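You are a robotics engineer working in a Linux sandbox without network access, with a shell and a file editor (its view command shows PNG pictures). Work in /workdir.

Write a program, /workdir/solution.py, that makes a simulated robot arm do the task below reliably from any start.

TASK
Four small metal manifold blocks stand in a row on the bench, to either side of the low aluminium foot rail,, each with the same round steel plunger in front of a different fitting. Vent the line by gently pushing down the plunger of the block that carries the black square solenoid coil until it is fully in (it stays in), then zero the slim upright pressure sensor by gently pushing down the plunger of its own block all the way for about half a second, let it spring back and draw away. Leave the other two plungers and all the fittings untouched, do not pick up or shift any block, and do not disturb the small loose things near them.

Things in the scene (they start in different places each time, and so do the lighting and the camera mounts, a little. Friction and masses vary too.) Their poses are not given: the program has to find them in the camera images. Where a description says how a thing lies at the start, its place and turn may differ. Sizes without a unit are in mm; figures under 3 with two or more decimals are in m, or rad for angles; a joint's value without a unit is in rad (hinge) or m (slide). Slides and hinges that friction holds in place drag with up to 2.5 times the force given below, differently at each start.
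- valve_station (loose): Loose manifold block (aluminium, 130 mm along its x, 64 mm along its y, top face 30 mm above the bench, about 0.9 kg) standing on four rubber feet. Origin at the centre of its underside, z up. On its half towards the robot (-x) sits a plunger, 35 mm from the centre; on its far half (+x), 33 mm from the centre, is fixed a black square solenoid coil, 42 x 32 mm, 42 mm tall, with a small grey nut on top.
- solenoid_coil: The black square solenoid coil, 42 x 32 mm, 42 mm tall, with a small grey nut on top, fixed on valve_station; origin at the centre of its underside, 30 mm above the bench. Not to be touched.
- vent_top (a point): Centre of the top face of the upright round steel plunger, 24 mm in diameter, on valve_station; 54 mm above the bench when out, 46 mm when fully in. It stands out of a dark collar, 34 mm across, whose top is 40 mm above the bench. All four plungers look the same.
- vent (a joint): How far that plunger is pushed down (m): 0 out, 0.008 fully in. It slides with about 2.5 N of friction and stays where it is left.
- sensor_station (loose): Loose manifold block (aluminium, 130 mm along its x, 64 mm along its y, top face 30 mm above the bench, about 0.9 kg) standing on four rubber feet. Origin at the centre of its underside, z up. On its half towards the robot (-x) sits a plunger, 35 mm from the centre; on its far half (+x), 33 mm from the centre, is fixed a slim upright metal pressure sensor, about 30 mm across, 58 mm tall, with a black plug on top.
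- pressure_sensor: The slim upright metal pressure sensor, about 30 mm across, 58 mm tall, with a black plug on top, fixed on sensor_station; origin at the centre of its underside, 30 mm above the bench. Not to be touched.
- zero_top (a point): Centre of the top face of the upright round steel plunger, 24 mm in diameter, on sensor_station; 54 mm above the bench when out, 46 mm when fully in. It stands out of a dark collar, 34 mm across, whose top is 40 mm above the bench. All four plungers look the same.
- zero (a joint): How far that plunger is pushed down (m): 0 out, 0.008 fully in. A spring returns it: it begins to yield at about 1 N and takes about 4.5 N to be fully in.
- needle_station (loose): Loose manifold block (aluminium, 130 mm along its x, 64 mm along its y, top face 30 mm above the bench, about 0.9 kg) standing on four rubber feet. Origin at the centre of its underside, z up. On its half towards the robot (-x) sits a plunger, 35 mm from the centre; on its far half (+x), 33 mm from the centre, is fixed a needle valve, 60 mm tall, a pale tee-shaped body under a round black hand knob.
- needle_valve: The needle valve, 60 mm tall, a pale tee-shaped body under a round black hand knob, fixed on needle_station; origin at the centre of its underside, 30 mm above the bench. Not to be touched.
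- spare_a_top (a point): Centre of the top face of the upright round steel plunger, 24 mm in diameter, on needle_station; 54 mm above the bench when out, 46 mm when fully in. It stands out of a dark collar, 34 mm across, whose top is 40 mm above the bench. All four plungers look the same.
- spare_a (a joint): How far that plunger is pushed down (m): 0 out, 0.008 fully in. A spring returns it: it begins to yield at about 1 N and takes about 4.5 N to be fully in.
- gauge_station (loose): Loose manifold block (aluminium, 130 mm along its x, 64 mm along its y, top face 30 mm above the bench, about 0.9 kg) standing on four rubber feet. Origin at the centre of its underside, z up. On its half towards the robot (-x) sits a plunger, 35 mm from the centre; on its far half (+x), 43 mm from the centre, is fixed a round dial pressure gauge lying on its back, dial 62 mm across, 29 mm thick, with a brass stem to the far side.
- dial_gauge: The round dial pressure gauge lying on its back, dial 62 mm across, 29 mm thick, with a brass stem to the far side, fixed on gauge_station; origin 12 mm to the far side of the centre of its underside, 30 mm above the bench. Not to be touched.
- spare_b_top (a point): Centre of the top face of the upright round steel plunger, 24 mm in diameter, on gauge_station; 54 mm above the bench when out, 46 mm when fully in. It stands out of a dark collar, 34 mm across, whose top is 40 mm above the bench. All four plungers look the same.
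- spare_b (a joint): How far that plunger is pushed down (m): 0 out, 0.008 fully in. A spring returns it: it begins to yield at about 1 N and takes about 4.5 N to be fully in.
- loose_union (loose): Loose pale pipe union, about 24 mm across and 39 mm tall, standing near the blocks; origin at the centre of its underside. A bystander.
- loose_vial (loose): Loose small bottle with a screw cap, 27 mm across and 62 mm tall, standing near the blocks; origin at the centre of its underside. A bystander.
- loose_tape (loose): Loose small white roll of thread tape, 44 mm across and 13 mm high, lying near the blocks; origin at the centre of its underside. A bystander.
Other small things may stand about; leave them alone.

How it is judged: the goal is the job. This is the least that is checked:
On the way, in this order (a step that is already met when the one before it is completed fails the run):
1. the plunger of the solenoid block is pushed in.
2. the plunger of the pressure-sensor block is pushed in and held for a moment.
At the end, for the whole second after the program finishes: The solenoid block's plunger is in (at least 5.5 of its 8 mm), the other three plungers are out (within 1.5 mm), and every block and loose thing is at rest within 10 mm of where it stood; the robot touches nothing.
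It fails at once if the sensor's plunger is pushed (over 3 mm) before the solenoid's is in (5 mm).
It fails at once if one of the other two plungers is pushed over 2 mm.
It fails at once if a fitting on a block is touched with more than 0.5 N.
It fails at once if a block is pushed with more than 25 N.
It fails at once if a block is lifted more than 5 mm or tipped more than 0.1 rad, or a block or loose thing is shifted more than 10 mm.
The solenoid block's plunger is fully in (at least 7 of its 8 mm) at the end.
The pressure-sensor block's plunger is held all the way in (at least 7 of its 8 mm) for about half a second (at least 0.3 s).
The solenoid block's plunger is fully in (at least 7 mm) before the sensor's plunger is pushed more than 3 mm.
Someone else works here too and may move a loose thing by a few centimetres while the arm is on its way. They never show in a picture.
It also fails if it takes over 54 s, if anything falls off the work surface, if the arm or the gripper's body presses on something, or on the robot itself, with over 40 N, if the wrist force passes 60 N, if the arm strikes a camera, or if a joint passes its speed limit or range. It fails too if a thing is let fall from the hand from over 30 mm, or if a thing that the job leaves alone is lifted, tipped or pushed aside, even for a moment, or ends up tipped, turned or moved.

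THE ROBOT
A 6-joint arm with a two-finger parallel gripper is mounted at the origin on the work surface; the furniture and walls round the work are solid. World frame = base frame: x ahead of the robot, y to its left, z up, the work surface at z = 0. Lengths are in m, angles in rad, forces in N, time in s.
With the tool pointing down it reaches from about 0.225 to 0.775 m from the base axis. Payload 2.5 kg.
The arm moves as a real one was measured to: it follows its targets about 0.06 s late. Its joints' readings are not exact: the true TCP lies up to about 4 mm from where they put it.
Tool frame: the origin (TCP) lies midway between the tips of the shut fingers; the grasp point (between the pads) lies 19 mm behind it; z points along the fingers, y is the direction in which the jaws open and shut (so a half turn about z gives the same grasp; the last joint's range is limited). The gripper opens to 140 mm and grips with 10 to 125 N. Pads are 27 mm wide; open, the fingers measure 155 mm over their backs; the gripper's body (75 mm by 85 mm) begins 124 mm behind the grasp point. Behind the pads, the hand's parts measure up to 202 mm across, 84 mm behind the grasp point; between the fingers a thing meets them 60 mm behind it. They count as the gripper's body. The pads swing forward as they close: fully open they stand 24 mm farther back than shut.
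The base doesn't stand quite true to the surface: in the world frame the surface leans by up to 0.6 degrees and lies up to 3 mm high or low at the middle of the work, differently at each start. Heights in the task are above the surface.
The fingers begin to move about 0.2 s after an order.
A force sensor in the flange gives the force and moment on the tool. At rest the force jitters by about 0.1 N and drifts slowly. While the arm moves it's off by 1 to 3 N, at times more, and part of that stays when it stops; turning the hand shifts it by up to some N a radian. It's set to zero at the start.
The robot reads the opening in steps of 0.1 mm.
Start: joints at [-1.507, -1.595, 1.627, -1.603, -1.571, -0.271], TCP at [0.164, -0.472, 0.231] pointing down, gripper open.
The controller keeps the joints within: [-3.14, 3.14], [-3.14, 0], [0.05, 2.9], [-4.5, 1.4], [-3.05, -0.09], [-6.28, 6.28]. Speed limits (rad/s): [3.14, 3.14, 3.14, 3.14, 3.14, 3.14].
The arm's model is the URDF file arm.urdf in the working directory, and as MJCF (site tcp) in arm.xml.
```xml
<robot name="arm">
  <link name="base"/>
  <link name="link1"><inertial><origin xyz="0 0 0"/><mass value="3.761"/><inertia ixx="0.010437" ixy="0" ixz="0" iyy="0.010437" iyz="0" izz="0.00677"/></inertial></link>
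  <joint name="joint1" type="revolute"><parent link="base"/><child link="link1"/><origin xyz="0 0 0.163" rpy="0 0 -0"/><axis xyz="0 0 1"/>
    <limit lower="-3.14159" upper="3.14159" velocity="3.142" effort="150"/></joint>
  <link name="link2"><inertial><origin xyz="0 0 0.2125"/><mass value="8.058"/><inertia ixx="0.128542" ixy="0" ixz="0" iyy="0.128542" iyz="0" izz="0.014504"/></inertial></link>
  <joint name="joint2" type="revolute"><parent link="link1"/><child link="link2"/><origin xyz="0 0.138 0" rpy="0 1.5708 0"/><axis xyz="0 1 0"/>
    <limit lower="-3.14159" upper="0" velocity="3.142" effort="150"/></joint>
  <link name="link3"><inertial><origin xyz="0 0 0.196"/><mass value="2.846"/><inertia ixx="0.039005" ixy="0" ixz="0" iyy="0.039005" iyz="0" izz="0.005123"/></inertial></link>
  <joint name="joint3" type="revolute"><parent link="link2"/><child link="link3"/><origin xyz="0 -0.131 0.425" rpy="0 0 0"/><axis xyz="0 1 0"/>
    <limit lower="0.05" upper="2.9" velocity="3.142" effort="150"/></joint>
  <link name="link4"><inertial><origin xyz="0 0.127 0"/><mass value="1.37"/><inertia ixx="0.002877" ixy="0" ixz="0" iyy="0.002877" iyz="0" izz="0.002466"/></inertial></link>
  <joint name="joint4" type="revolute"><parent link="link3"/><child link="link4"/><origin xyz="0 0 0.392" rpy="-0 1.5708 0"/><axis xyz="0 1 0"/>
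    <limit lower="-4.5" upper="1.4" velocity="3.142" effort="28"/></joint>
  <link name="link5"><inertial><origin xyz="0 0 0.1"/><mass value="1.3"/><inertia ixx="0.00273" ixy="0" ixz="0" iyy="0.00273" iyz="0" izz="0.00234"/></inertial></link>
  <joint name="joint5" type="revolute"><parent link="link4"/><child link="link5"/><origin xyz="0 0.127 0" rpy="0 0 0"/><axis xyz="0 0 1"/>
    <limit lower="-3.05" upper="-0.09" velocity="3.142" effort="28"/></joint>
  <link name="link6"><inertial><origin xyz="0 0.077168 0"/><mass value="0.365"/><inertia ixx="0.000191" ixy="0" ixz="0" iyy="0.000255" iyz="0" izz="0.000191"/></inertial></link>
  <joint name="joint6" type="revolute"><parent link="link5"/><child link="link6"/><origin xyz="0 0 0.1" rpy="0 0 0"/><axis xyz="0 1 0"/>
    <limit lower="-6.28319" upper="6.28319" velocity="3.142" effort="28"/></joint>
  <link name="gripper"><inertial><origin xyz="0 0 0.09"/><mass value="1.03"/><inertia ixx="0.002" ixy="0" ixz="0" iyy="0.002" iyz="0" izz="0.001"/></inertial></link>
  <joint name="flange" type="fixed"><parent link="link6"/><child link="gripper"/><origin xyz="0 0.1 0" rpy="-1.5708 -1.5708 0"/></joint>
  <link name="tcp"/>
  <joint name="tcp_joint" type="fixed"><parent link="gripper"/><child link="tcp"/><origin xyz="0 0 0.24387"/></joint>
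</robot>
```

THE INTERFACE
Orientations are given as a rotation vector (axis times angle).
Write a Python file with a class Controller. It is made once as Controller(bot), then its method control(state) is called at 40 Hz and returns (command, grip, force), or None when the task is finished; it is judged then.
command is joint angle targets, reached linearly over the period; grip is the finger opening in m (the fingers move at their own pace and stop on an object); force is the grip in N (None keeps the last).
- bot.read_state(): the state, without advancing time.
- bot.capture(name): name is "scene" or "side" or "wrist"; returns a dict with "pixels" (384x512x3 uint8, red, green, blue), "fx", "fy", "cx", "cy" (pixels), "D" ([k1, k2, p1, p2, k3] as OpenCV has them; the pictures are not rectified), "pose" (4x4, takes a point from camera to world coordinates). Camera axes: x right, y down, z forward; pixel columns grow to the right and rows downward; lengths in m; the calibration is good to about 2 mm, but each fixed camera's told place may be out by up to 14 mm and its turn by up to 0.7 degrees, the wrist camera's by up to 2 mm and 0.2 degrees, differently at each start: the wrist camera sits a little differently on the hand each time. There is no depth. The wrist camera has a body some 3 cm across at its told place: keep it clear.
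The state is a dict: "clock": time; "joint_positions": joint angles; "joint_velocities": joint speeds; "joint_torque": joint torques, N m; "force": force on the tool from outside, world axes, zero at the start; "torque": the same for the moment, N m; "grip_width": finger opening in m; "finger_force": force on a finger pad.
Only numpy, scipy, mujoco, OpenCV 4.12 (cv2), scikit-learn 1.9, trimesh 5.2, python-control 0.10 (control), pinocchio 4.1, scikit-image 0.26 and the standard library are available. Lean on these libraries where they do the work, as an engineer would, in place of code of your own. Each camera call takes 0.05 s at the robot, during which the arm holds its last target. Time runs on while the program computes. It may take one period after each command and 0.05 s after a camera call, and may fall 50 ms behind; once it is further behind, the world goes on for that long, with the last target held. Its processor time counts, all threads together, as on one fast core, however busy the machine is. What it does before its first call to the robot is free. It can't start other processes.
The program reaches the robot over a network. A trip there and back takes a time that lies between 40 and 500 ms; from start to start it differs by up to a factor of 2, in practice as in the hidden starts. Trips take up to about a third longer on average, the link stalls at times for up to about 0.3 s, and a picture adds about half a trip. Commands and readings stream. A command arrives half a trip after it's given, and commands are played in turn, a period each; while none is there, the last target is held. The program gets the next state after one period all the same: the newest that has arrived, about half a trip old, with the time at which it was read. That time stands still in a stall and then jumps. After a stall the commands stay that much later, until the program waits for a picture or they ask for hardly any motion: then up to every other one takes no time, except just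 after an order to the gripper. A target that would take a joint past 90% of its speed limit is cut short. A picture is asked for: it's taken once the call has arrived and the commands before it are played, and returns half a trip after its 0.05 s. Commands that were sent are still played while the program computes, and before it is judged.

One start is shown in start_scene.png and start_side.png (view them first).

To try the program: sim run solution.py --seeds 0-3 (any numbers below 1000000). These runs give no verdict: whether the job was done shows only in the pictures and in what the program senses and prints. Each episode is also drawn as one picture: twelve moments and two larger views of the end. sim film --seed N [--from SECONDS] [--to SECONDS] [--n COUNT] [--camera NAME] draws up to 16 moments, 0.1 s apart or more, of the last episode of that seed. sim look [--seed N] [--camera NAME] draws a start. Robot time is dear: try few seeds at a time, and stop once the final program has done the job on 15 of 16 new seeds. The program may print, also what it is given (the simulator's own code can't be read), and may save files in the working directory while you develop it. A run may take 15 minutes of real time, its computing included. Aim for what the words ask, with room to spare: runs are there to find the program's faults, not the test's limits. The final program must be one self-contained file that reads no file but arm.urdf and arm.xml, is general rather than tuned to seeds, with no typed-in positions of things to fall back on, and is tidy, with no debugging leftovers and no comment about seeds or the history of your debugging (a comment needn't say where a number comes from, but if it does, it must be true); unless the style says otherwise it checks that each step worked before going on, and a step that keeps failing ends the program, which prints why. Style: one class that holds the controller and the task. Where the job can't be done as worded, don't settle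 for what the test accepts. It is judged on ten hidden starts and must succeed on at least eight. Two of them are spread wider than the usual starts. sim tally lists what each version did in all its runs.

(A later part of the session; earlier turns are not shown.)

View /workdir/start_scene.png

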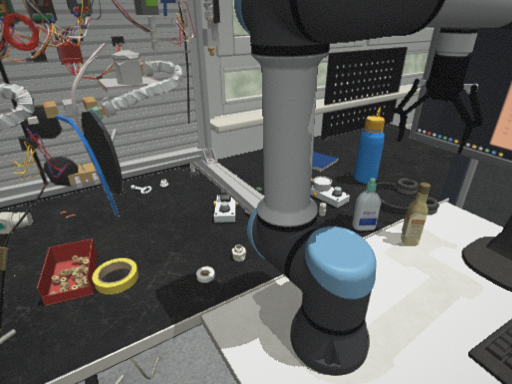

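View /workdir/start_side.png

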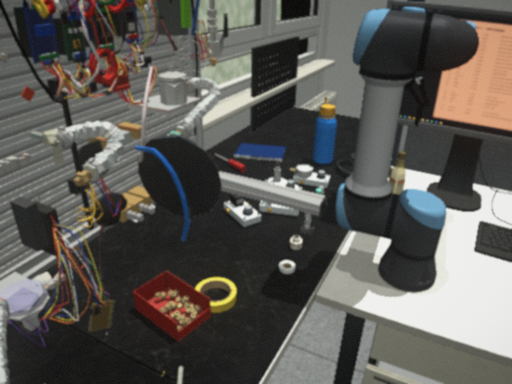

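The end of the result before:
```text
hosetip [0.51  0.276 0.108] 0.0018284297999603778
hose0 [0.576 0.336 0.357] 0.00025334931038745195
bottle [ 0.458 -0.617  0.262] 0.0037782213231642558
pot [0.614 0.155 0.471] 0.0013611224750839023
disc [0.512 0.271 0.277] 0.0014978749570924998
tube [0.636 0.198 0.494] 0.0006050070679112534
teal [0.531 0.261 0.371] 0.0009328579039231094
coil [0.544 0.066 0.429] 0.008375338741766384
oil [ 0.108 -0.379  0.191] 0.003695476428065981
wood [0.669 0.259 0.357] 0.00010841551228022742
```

```bash
cd /workdir; cat > dev/base.py <<'E'
import numpy as np, pickle, mujoco, time
from scipy.spatial.transform import Rotation as Rot
np.set_printoptions(precision=4,suppress=True)
DT=0.025
class Controller:
    def __init__(s,bot):
        s.bot=bot
        s.m=mujoco.MjModel.from_xml_path('arm.xml'); s.d=mujoco.MjData(s.m)
        s.st=bot.read_state(); s.q=np.array(s.st['joint_positions']); s.g=s.task(); s.pics=[]; s.log=[]
    def fk(s,q):
        s.d.qpos[:]=q; mujoco.mj_kinematics(s.m,s.d); mujoco.mj_comPos(s.m,s.d)
        return s.d.site_xpos[0].copy(), s.d.site_xmat[0].reshape(3,3).copy()
    def ik(s,p,R,q):
        q=q.copy();J=np.zeros((6,6))
        for i in range(50):
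            p0,R0=s.fk(q); e=np.r_[p-p0,Rot.from_matrix(R@R0.T).as_rotvec()]
            if np.abs(e).max()<1e-6: break
            mujoco.mj_jacSite(s.m,s.d,J[:3],J[3:],0); dq=np.linalg.solve(J,e); q+=dq*min(1,0.3/np.abs(dq).max())
        return q
    def down(s,yaw,tilt=0):
        return (Rot.from_euler('z',yaw)*Rot.from_euler('y',-tilt)*Rot.from_euler('x',np.pi)).as_matrix()
    def move(s,p,R,T):
        p0,R0=s.fk(s.q); rv=Rot.from_matrix(R@R0.T).as_rotvec(); n=int(T/DT)
        for i in range(1,n+1):
            u=i/n;u=u**3*(10-15*u+6*u*u)
            s.q=s.ik(p0+u*(np.array(p)-p0),Rot.from_rotvec(rv*u).as_matrix()@R0,s.q); yield
    def wait(s,T):
        for i in range(int(T/DT)): yield
    def snap(s,n='wrist'):
        c=s.bot.capture(n); c['st']=s.bot.read_state(); c['q']=s.q.copy(); c['name']=n; s.pics.append(c); return c
    def control(s,st):
        s.st=st
        try: next(s.g)
        except StopIteration:
            pickle.dump((s.pics,s.log),open('dev/data/%s_%d.pkl'%(TAG,time.time()*1000%1e9),'wb')); return None
        s.log.append((st,s.q.copy()))
        return s.q,0.0,40
E
mkdir -p dev/data; (cat dev/base.py; cat <<'E'
    def task(s):
        yield from s.move([0.36,-0.28,0.27],s.down(0),2.5); yield from s.wait(.3); s.snap()
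        yield from s.move([0.42,-0.28,0.25],s.down(0,0.35),1.2); yield from s.wait(.3); s.snap()
        yield from s.move([0.42,-0.12,0.25],s.down(0,0.35),1.2); yield from s.wait(.3); s.snap(); s.snap('scene'); s.snap('side')
        yield from s.move([0.40,0.0,0.22],s.down(0,0.35),1.2); yield from s.wait(.3); s.snap()
        yield from s.move([0.40,-0.12,0.36],s.down(0.3,1.1),2.5); yield from s.wait(.3); s.snap()
        yield from s.move([0.36,0.1,0.40],s.down(0.3,1.3),2); yield from s.wait(.3); s.snap()
        yield from s.move([0.42,-0.12,0.25],s.down(0,0.35),2.5)
        yield from s.move([0.52,-0.25,0.2],s.down(0,0),1.5); yield from s.wait(.3); s.snap()
TAG='e1'
E
) > dev/p1.py; sim run dev/p1.py --seeds 1
cat > dev/mont.py <<'E'
import sys,pickle,numpy as np,cv2
ims=[]
for f in sys.argv[1:]:
    ims+=[c['pixels'][...,::-1] for c in pickle.load(open(f,'rb'))[0]]
while len(ims)%3: ims.append(ims[0]*0)
cv2.imwrite('dev/a.png',np.vstack([np.hstack(ims[i:i+3]) for i in range(0,len(ims),3)]))
E
python dev/mont.py dev/data/e1*
```

View /workdir/dev/a.png

```text
seed 1: stopped at 14.73 s: the arm or the gripper's body pressed on something with over 40 N (14.73 s)
  peaks (forces smoothed over 0.04 s; joint_speed as a share of its limit): {'wrist_N': 45.47, 'joint_speed': 0.9}
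seed 1 drawn, picture: /workdir/pics/film_2_1.png
1 run
Traceback (most recent call last):
  File "/workdir/dev/mont.py", line 4, in <module>
    ims+=[c['pixels'][...,::-1] for c in pickle.load(open(f,'rb'))[0]]
                                                     ~~~~^^^^^^^^
FileNotFoundError: [Errno 2] No such file or directory: 'dev/data/e1*'
```

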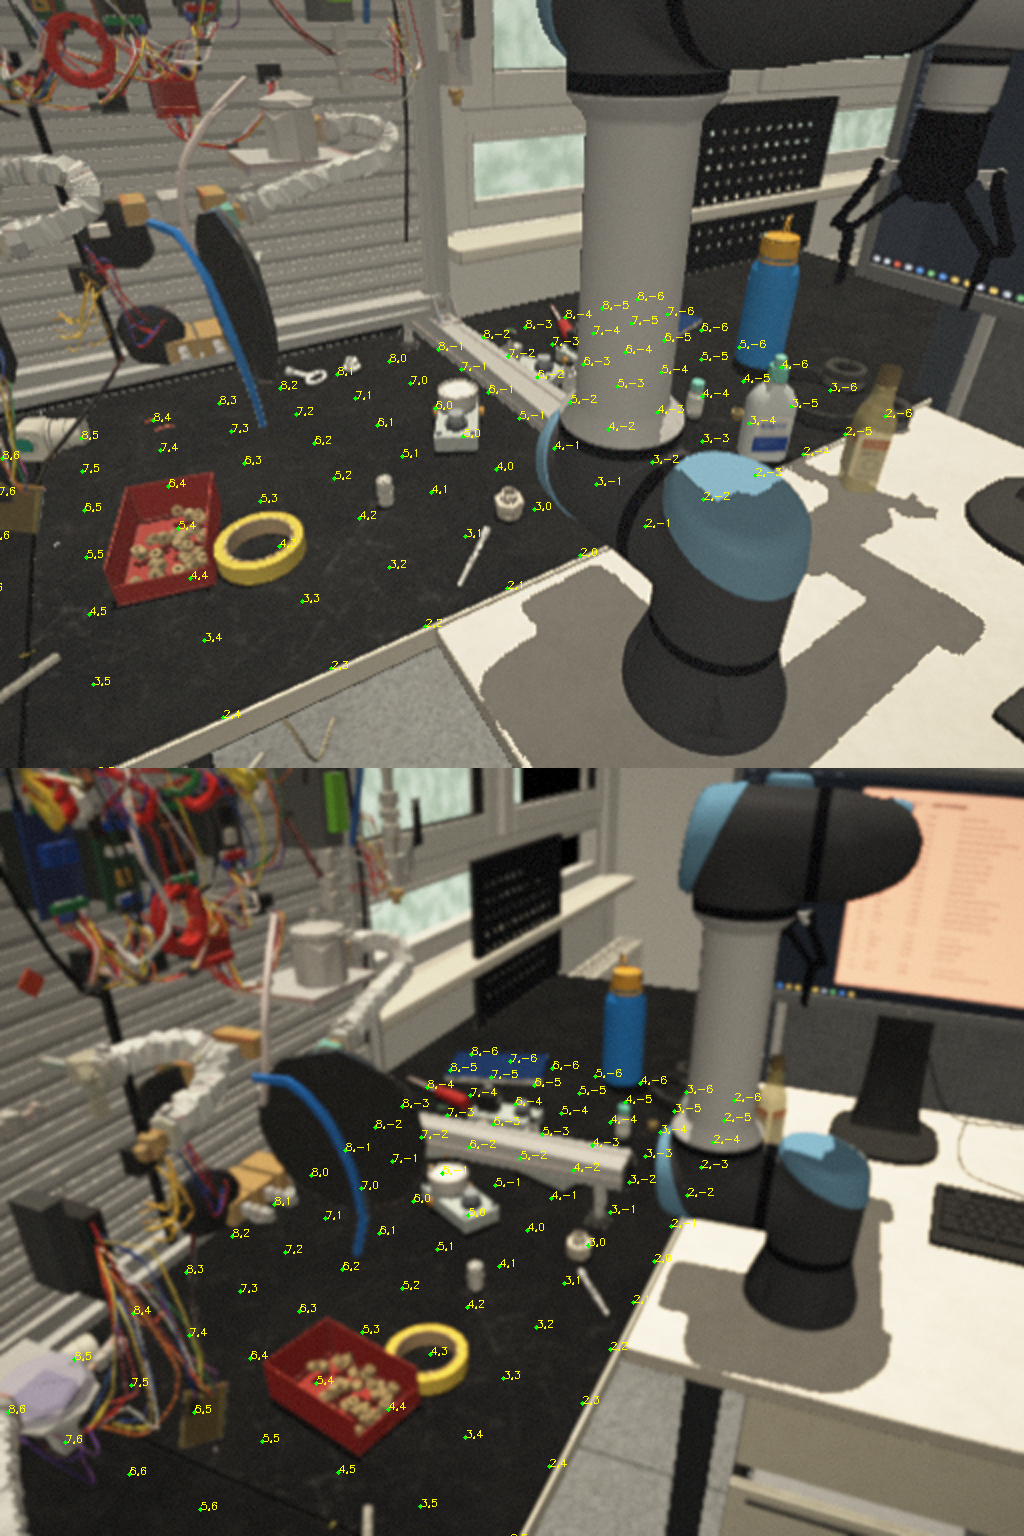

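View /workdir/pics/film_2_1.png

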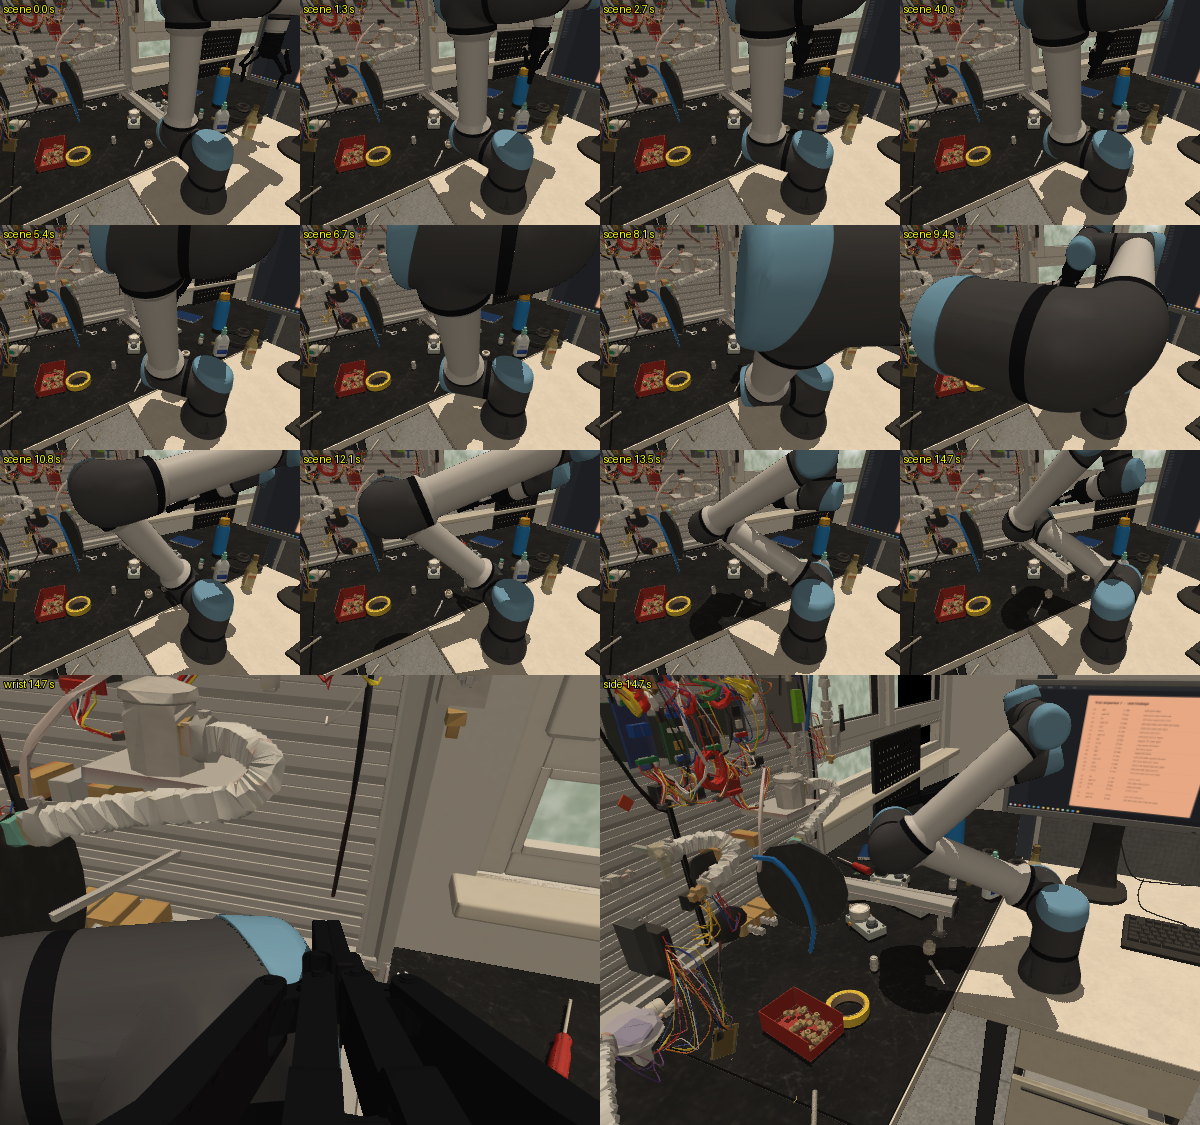

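```bash
cd /workdir; (cat dev/base.py; cat <<'E'
    def task(s):
        yield from s.move([0.40,-0.30,0.25],s.down(0),2.5); yield from s.wait(.3); s.snap()
        yield from s.move([0.46,-0.30,0.25],s.down(0,0.25),1.2); yield from s.wait(.3); s.snap()
        yield from s.move([0.46,-0.15,0.25],s.down(0,0.25),1.2); yield from s.wait(.3); s.snap(); s.snap('scene'); s.snap('side')
        yield from s.move([0.44,-0.02,0.22],s.down(0,0.25),1.2); yield from s.wait(.3); s.snap()
        yield from s.move([0.46,-0.15,0.2],s.down(0,0.),1.2); yield from s.wait(.3); s.snap()
        yield from s.move([0.52,-0.25,0.15],s.down(0,0),1.5); yield from s.wait(.3); s.snap()
        yield from s.move([0.40,-0.25,0.15],s.down(0,0),1.5); yield from s.wait(.8)
        for v in [0.02,0.008,0.003]:
            p=s.fk(s.q)[0]
            for i in range(40):
                p[2]-=v*DT; s.q=s.ik(p,s.down(0),s.q); yield
            yield from s.wait(.7)
        s.snap()
TAG='e1'
E
) > dev/p1.py
cat > dev/dry.py <<'E'
import sys,importlib.util,numpy as np
sp=importlib.util.spec_from_file_location('m',sys.argv[1]);m=importlib.util.module_from_spec(sp);sp.loader.exec_module(m)
class B:
    def read_state(s): return {'joint_positions':np.array([-1.507,-1.595,1.627,-1.603,-1.571,-0.271])}
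    def capture(s,n): print(n,c.q); return {}
c=m.Controller(B());Q=[]
for _ in c.g: Q.append(c.q)
Q=np.array(Q);print(Q.min(0),Q.max(0),np.abs(np.diff(Q,axis=0)).max(0)*40)
E
python dev/dry.py dev/p1.py
```

```text
wrist [-0.9148 -1.5949  1.5796 -1.5555 -1.5708 -0.9148]
wrist [-0.9577 -1.6401  1.6868 -1.7635 -1.367  -0.9427]
wrist [-0.7188 -1.8305  1.8546 -1.7847 -1.4071 -0.7032]
scene [-0.7188 -1.8305  1.8546 -1.7847 -1.4071 -0.7032]
side [-0.7188 -1.8305  1.8546 -1.7847 -1.4071 -0.7032]
wrist [-0.4428 -1.955   2.0222 -1.8647 -1.4646 -0.4307]
wrist [-0.5958 -1.6289  1.7399 -1.6818 -1.5708 -0.5958]
wrist [-0.6825 -1.384   1.6071 -1.7939 -1.5708 -0.6825]
wrist [-0.8466 -1.6164  1.9401 -1.8945 -1.5708 -0.8466]
[-1.507  -1.955   1.5796 -1.8945 -1.571  -0.9427] [-0.4428 -1.384   2.0222 -1.5555 -1.367  -0.271 ] [0.4589 0.5262 0.4541 0.3318 0.3255 0.4712]
```

```bash
cd /workdir; sim run dev/p1.py --seeds 1; python dev/mont.py dev/data/e1*
```

View /workdir/dev/a.png

```text
seed 1: ran (20.76 s)
  peaks (forces smoothed over 0.04 s; joint_speed as a share of its limit): {'wrist_N': 1.19, 'joint_speed': 0.17}
seed 1 drawn, picture: /workdir/pics/film_3_1.png
1 run
```

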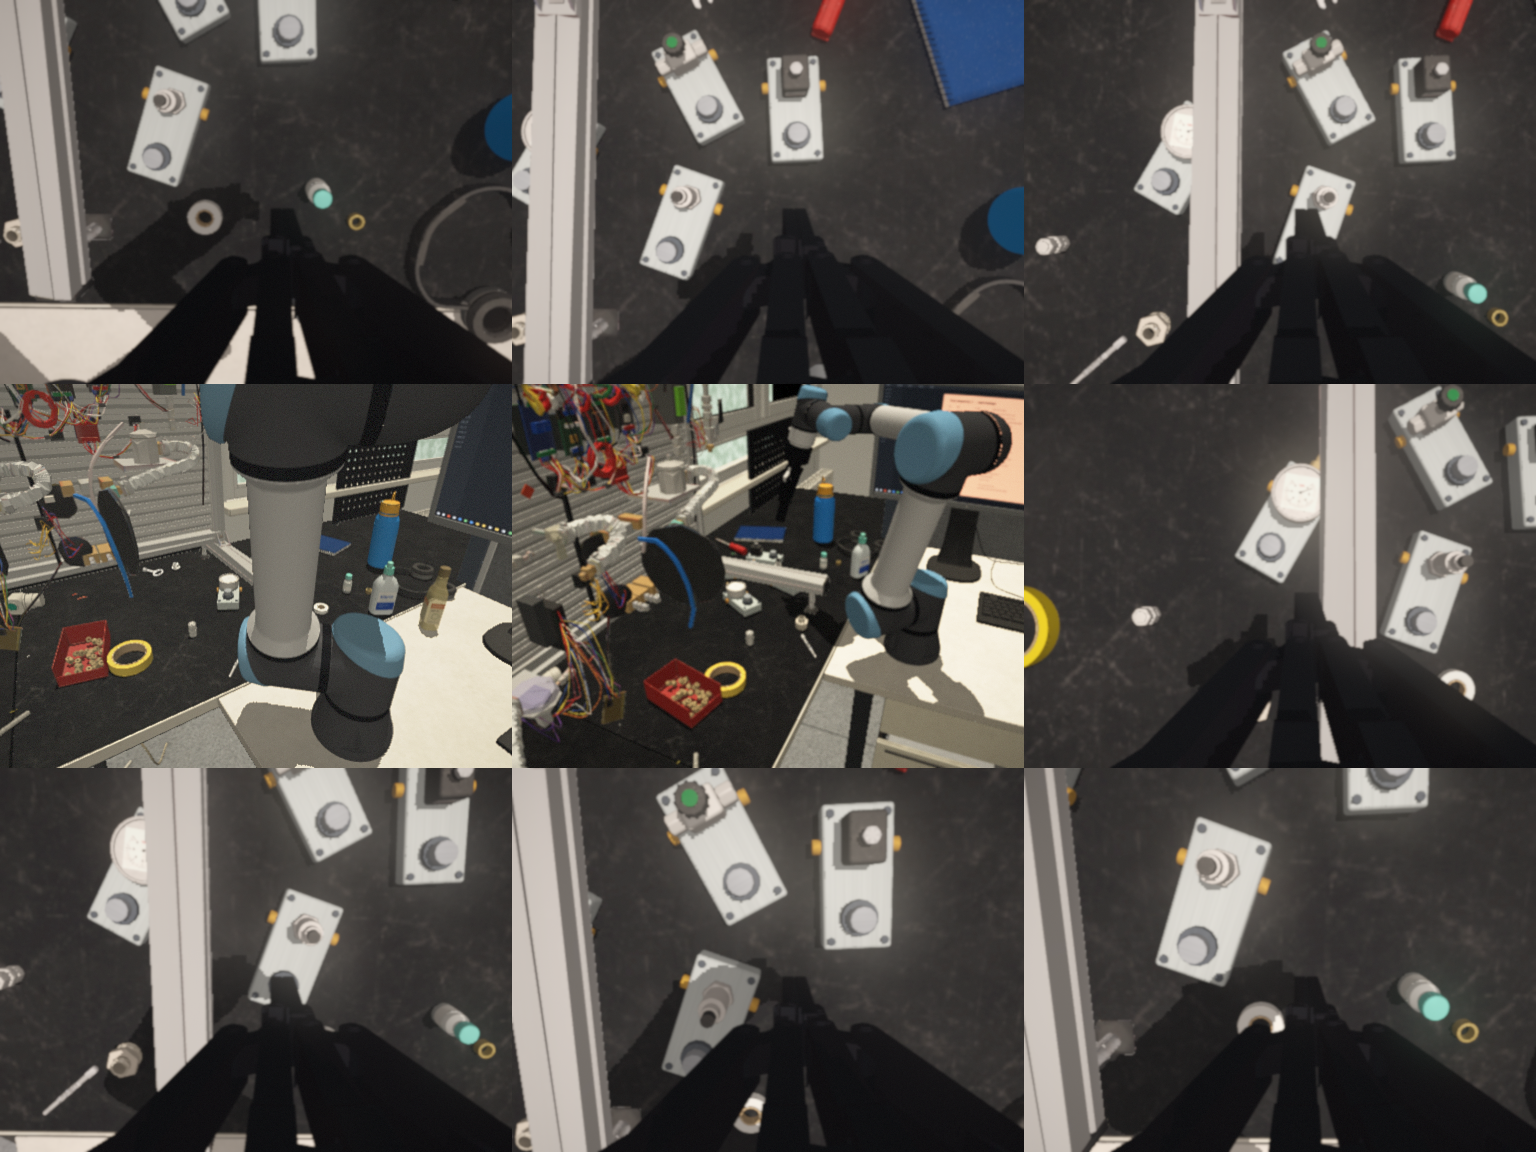

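```bash
cd /workdir; cat > dev/c.py <<'E'
import pickle,numpy as np,cv2,glob,mujoco
P,L=pickle.load(open(glob.glob('dev/data/e1*')[0],'rb'))
def plan(c,z,x0=0.3,x1=0.8,y0=-0.45,y1=0.2,r=0.001):
    K=np.array([[c['fx'],0,c['cx']],[0,c['fy'],c['cy']],[0,0,1]]);T=np.linalg.inv(c['pose'])
    X,Y=np.meshgrid(np.arange(x1,x0,-r),np.arange(y1,y0,-r),indexing='ij')
    p=cv2.projectPoints(np.c_[X.ravel(),Y.ravel(),X.ravel()*0+z],cv2.Rodrigues(T[:3,:3])[0],T[:3,3],K,c['D'])[0].reshape(*X.shape,2).astype('f4')
    return cv2.remap(c['pixels'][...,::-1],p,None,cv2.INTER_CUBIC)
I=[plan(P[i],0.03) for i in (1,2,5,7)]
cv2.imwrite('dev/a.png',np.vstack([np.hstack(I[:2]),np.hstack(I[2:])]))
cv2.imwrite('dev/b.png',np.hstack([cv2.resize(P[7]['pixels'][:300,120:420,::-1],None,fx=3,fy=3,interpolation=cv2.INTER_CUBIC),cv2.resize(P[9]['pixels'][:300,50:300,::-1],None,fx=3,fy=3,interpolation=cv2.INTER_CUBIC)]))
m=mujoco.MjModel.from_xml_path('arm.xml');d=mujoco.MjData(m)
def fk(q):
    d.qpos[:]=q;mujoco.mj_kinematics(m,d);T=np.eye(4);T[:3,:3]=d.site_xmat[0].reshape(3,3);T[:3,3]=d.site_xpos[0];return T
np.set_printoptions(precision=4,suppress=True,linewidth=150)
for c in P:
    if c['name']=='wrist': print((np.linalg.inv(fk(c['st']['joint_positions']))@c['pose'])[:3,3],(fk(c['q'])-fk(c['st']['joint_positions']))[:3,3],c['st']['grip_width'])
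for s,q in L[-250::4]: print('%.3f'%s['clock'],fk(q)[2,3].round(4),fk(s['joint_positions'])[2,3].round(5),s['force'].round(2),s['finger_force'])
E
python dev/c.py; python -c "import matplotlib"; for s in 4 5 6 7 8 9 10 11 12 13 14 15; do sim look --seed $s --camera side; done
```

View /workdir/dev/a.png

View /workdir/dev/b.png

```text
picture: /workdir/pics/look_5.png
picture: /workdir/pics/look_6.png
picture: /workdir/pics/look_7.png
picture: /workdir/pics/look_8.png
picture: /workdir/pics/look_9.png
picture: /workdir/pics/look_10.png
picture: /workdir/pics/look_11.png
picture: /workdir/pics/look_12.png
picture: /workdir/pics/look_13.png
picture: /workdir/pics/look_14.png
picture: /workdir/pics/look_15.png
picture: /workdir/pics/look_16.png
Traceback (most recent call last):
  File "/workdir/dev/c.py", line 10, in <module>
    cv2.imwrite('dev/b.png',np.hstack([cv2.resize(P[7]['pixels'][:300,120:420,::-1],None,fx=3,fy=3,interpolation=cv2.INTER_CUBIC),cv2.resize(P[9]['pixels'][:300,50:300,::-1],None,fx=3,fy=3,interpolation=cv2.INTER_CUBIC)]))
                                                                                                                                             ~^^^
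IndexError: list index out of range
```

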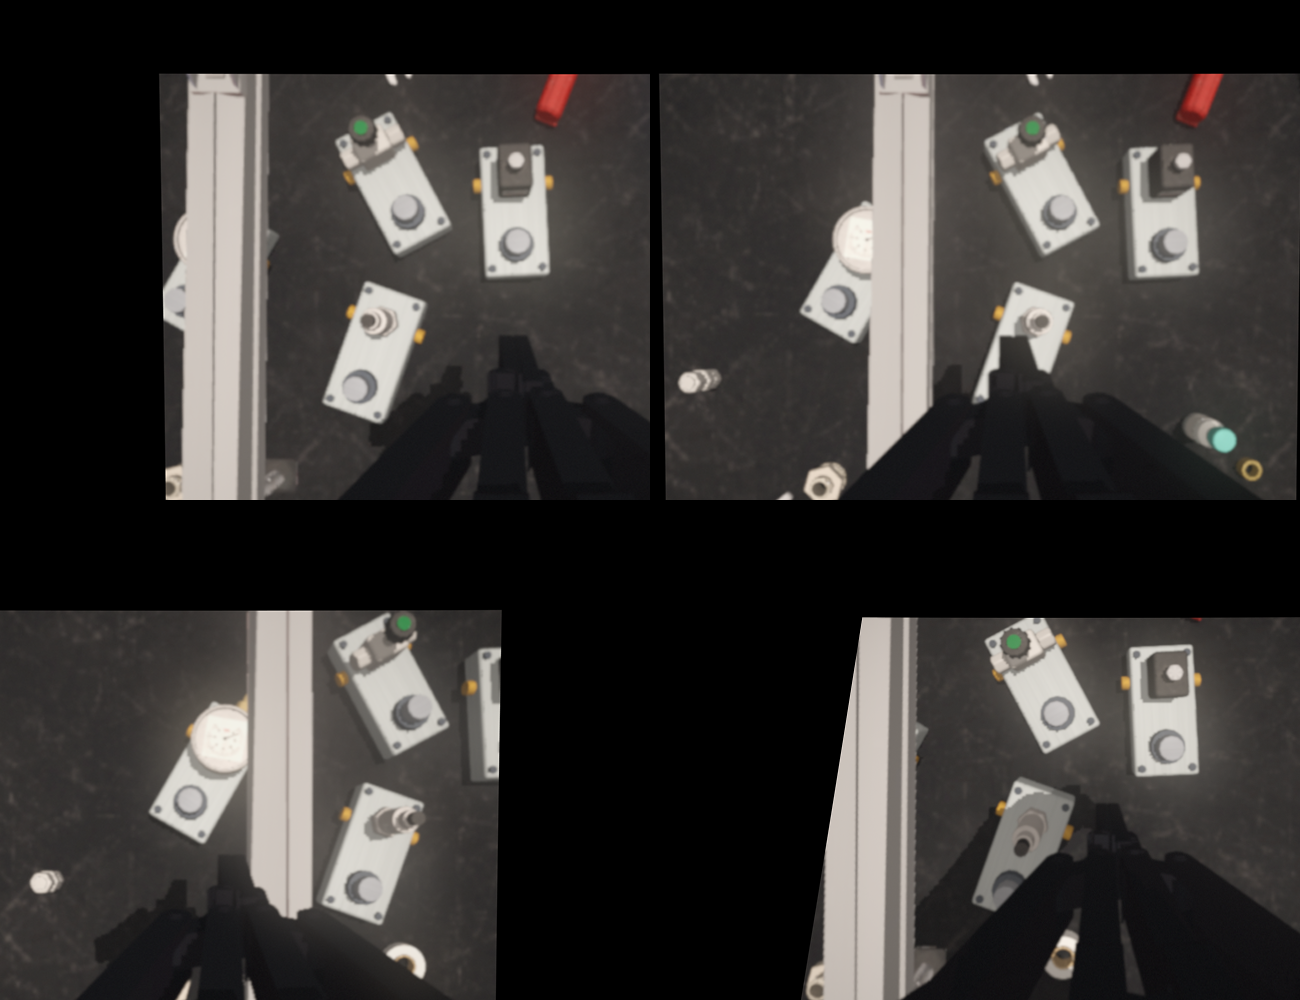

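```text
The path /workdir/dev/b.png does not exist. Please provide a valid path.
```

```bash
cd /workdir; sed -i 's/P\[9\]/P[8]/' dev/c.py; python dev/c.py; python -c "
import cv2,numpy as np
I=[cv2.resize(cv2.imread('pics/look_%d.png'%i)[130:290,150:390],None,fx=2.2,fy=2.2,interpolation=cv2.INTER_CUBIC) for i in range(5,17)]
cv2.imwrite('dev/a.png',np.vstack([np.hstack(I[i:i+3]) for i in range(0,12,3)]))"
```

View /workdir/dev/a.png

View /workdir/dev/b.png

```text
[ 0.0745 -0.0153 -0.2237] [-0. -0. -0.] 0.0
[ 0.0745 -0.0153 -0.2237] [-0.  0.  0.] 0.0
[ 0.0745 -0.0153 -0.2237] [-0. -0.  0.] 0.0
[ 0.0745 -0.0153 -0.2237] [-0. -0. -0.] 0.0
[ 0.0745 -0.0153 -0.2237] [ 0. -0.  0.] 0.0
[ 0.0745 -0.0153 -0.2237] [ 0. -0.  0.] 0.0
[ 0.0745 -0.0153 -0.2237] [-0. -0. -0.] 0.0
12.958 0.15 0.15003 [2.82 6.45 0.75] 0.0
13.067 0.15 0.15003 [2.08 6.26 0.18] 0.0
13.158 0.15 0.15005 [1.29 5.76 0.2 ] 0.0
13.267 0.15 0.15005 [2.79 6.9  0.09] 0.0
13.367 0.15 0.15011 [2.71 6.05 0.63] 0.0
13.467 0.15 0.15005 [2.69 6.09 0.72] 0.0
13.558 0.15 0.15003 [2.81 6.36 0.62] 0.0
13.667 0.15 0.15001 [3.   6.28 0.63] 0.0
13.767 0.15 0.15001 [2.86 6.4  0.44] 0.0
13.867 0.15 0.15001 [3.03 6.57 0.45] 0.0
13.958 0.15 0.14999 [2.64 6.31 0.37] 0.0
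14.058 0.15 0.15 [2.95 6.45 0.21] 0.0
14.158 0.15 0.15 [2.82 6.42 0.57] 0.0
14.258 0.148 0.15 [2.77 6.07 0.46] 0.0
14.358 0.146 0.14969 [2.29 6.25 0.95] 0.0
14.467 0.144 0.14758 [ 1.94  6.66 -0.19] 0.0
14.567 0.142 0.14556 [1.82 6.33 0.02] 0.0
14.667 0.14 0.14355 [2.24 6.32 0.4 ] 0.0
14.767 0.138 0.14155 [2.13 6.18 0.26] 0.0
14.867 0.136 0.13956 [1.8  6.38 0.26] 0.0
14.967 0.134 0.13755 [1.66 6.01 0.7 ] 0.0
15.067 0.132 0.13556 [1.91 5.8  0.53] 0.0
15.167 0.13 0.13355 [1.6  5.39 0.56] 0.0
15.267 0.13 0.13155 [ 1.72  6.46 -0.07] 0.0
15.367 0.13 0.12999 [2.25 5.55 0.15] 0.0
15.467 0.13 0.12997 [2.33 5.61 0.27] 0.0
15.558 0.13 0.12999 [2.15 5.56 0.2 ] 0.0
15.667 0.13 0.13 [2.12 5.61 0.07] 0.0
15.767 0.13 0.13 [2.37 5.78 0.19] 0.0
15.858 0.1298 0.12999 [2.03 5.87 0.11] 0.0
15.958 0.129 0.13 [1.93 5.71 0.24] 0.0
16.067 0.1282 0.12965 [1.8  5.59 0.18] 0.0
16.158 0.1274 0.12889 [2.07 5.58 0.13] 0.0
16.267 0.1266 0.12802 [1.6  6.1  0.41] 0.0
16.367 0.1258 0.12721 [1.74 5.5  0.5 ] 0.0
16.467 0.125 0.12642 [1.86 5.71 0.38] 0.0
16.567 0.1242 0.12562 [1.47 5.82 0.4 ] 0.0
16.658 0.1234 0.12489 [1.62 6.25 0.69] 0.0
16.767 0.1226 0.12402 [1.5  5.77 0.71] 0.0
16.867 0.122 0.12322 [1.91 6.1  0.54] 0.0
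16.967 0.122 0.12243 [1.54 5.69 0.75] 0.0
17.067 0.122 0.12197 [1.44 5.72 0.43] 0.0
17.167 0.122 0.122 [1.4  5.58 0.69] 0.0
17.258 0.122 0.12199 [1.41 5.75 0.68] 0.0
17.367 0.122 0.122 [1.78 5.77 0.61] 0.0
17.467 0.122 0.122 [1.47 5.97 0.7 ] 0.0
17.567 0.1219 0.12199 [1.57 5.88 0.89] 0.0
17.658 0.1216 0.122 [1.42 5.89 0.55] 0.0
17.767 0.1213 0.12179 [1.35 6.08 0.75] 0.0
17.867 0.121 0.12148 [1.97 6.43 1.02] 0.0
17.967 0.1207 0.12119 [1.77 6.5  0.85] 0.0
18.067 0.1204 0.12088 [1.54 6.5  0.94] 0.0
18.158 0.1201 0.1206 [1.65 5.85 0.88] 0.0
18.258 0.1198 0.12031 [2.05 5.79 0.89] 0.0
18.358 0.1195 0.12 [1.65 5.88 0.95] 0.0
18.467 0.1192 0.11969 [1.48 5.58 1.25] 0.0
18.558 0.119 0.11941 [1.38 5.47 0.61] 0.0
18.667 0.119 0.11908 [1.86 5.55 0.65] 0.0
18.767 0.119 0.11898 [2.06 5.97 0.84] 0.0
18.858 0.119 0.119 [1.82 5.44 0.83] 0.0
18.967 0.119 0.119 [1.94 5.53 0.72] 0.0
19.067 0.119 0.119 [1.95 5.63 0.88] 0.0
19.167 0.119 0.119 [1.83 5.5  0.75] 0.0
```

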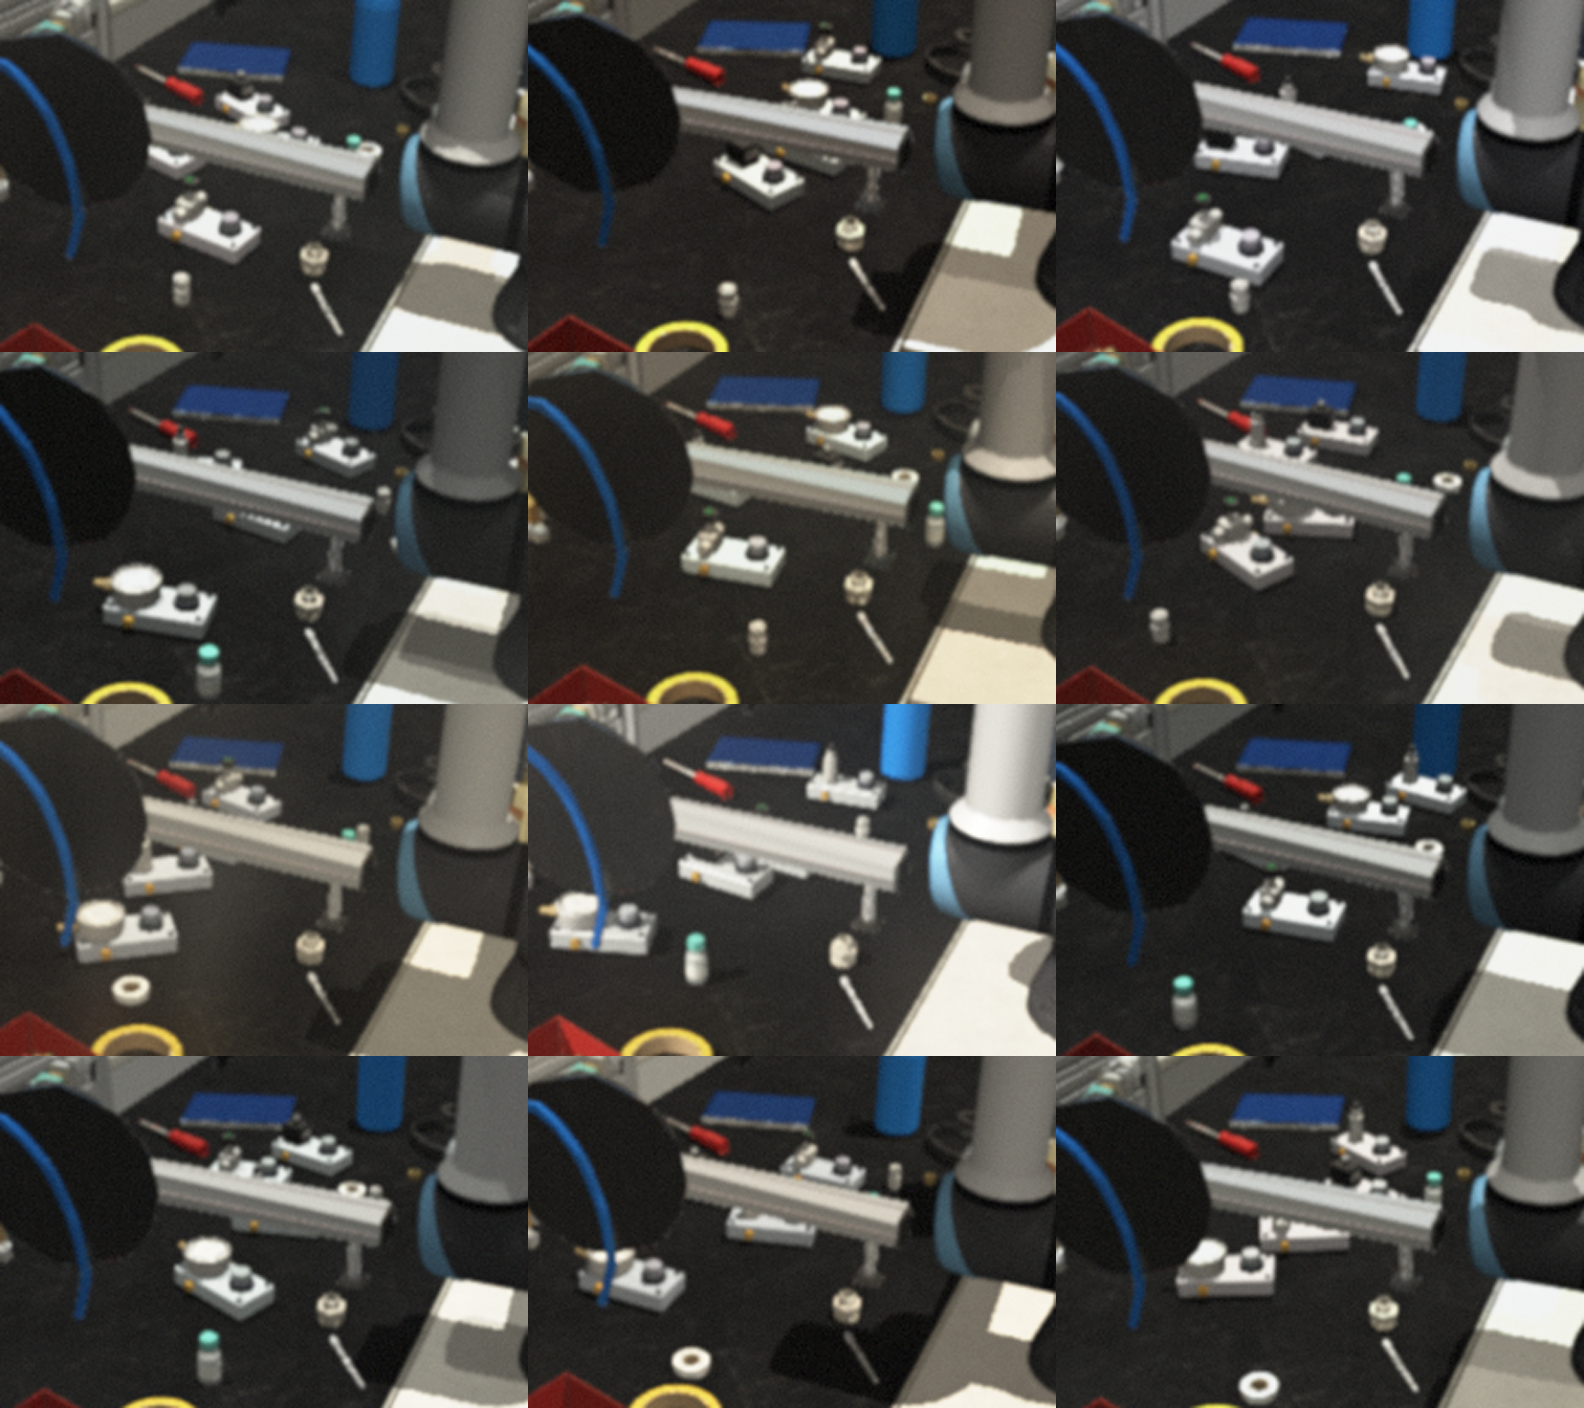

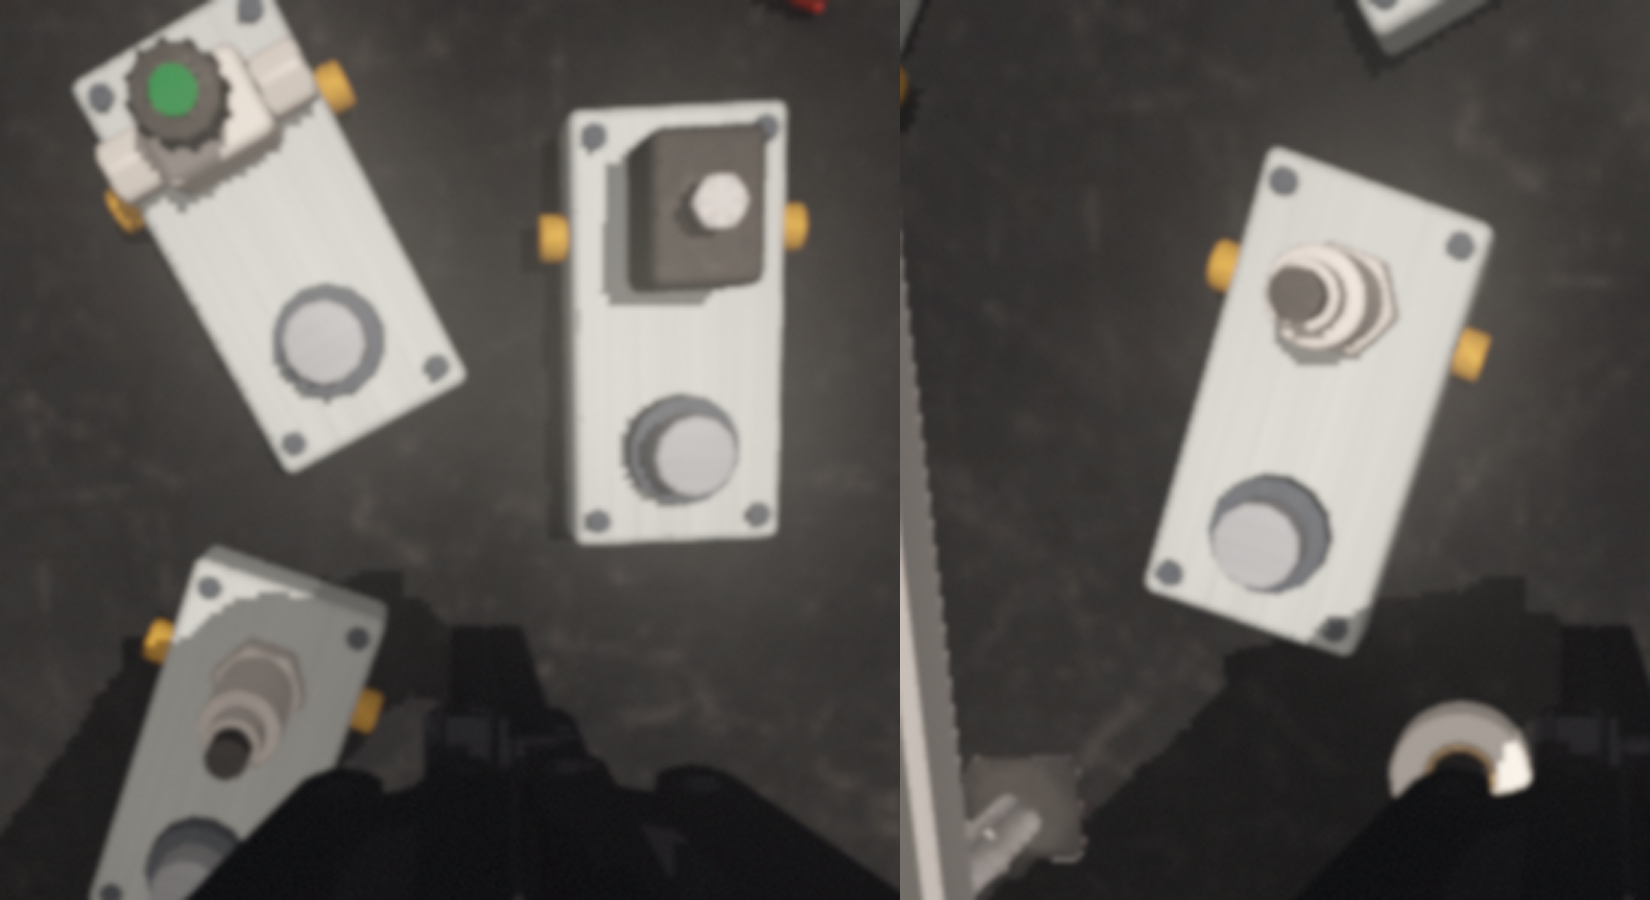

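```bash
cd /workdir; (cat dev/base.py; cat <<'E'
    def R(s,lean): return Rot.from_euler('y',-lean).as_matrix()@s.down(-np.pi/2)
    def press(s,x,y,R):
        yield from s.move([x,y,0.16],R,1.5); yield from s.wait(.2); s.snap()
        yield from s.move([x,y,0.08],R,1.0); yield from s.wait(.2); s.snap()
        yield from s.move([x,y,0.062],R,.6); yield from s.wait(.5)
        p=np.array([x,y,0.062]); f0=s.st['force'][2]
        while p[2]>0.038 and s.st['force'][2]-f0<10:
            p[2]-=(0.005 if p[2]>0.052 else 0.002)*DT; s.q=s.ik(p,R,s.q); yield
        yield from s.wait(.6); s.snap('side')
        for i in range(80):
            p[2]+=0.006*DT; s.q=s.ik(p,R,s.q); yield
        yield from s.move([x,y,0.08],R,.6); yield from s.wait(.2); s.snap()
        yield from s.move([x,y,0.16],R,1.0)
    def task(s):
        yield from s.move([0.46,-0.25,0.36],s.down(0,0.1),2.5); yield from s.wait(.3); s.snap()
        yield from s.move([0.46,-0.04,0.40],s.down(0,0.1),1.5); yield from s.wait(.3); s.snap()
        yield from s.move([0.42,0.03,0.46],s.down(0,0.),1.2); yield from s.wait(.3); s.snap()
        yield from s.move([0.42,-0.1,0.3],s.R(0.17),2); yield from s.wait(.3); s.snap()
        yield from s.press(0.555+0.007,-0.3145,s.R(0.17))
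        yield from s.press(0.415+0.007,-0.163,s.R(0.17))
        yield from s.move([0.35,0.08,0.2],s.R(0),2); yield from s.wait(.3); s.snap('side'); s.snap('scene')
TAG='e2'
E
) > dev/p2.py; sed -i "s/return {'joint_positions'/return {'force':np.zeros(3),'joint_positions'/" dev/dry.py; python dev/dry.py dev/p2.py
```

```text
wrist [-0.8059 -1.5748  1.2977 -1.3631 -1.4987 -0.8034]
wrist [-0.4125 -1.7036  1.3144 -1.2733 -1.5308 -0.4106]
wrist [-0.2526 -1.6354  1.0495 -0.9849 -1.5708 -0.2526]
wrist [-0.6347 -1.8962  1.7437 -1.5557 -1.4703  0.9431]
wrist [-0.7856 -1.3387  1.5697 -1.9225 -1.4508  0.7924]
wrist [-0.7856 -1.2776  1.7064 -2.1204 -1.4508  0.7924]
side [-0.7856 -1.2313  1.7634 -2.2237 -1.4508  0.7924]
wrist [-0.7856 -1.2776  1.7064 -2.1204 -1.4508  0.7924]
wrist [-0.764  -1.8223  2.0488 -1.9206 -1.4535  0.8141]
wrist [-0.764  -1.7474  2.2095 -2.1563 -1.4535  0.8141]
side [-0.764  -1.6834  2.2814 -2.2921 -1.4535  0.8141]
wrist [-0.764  -1.7474  2.2095 -2.1563 -1.4535  0.8141]
side [-0.1578 -1.9535  1.9876 -1.605  -1.5708  1.413 ]
scene [-0.1578 -1.9535  1.9876 -1.605  -1.5708  1.413 ]
[-1.507  -1.9658  1.0495 -2.2921 -1.571  -0.8034] [-0.1578 -1.2313  2.2814 -0.9849 -1.4508  1.413 ] [0.5962 0.7187 0.6552 0.5276 0.1298 1.1159]
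```

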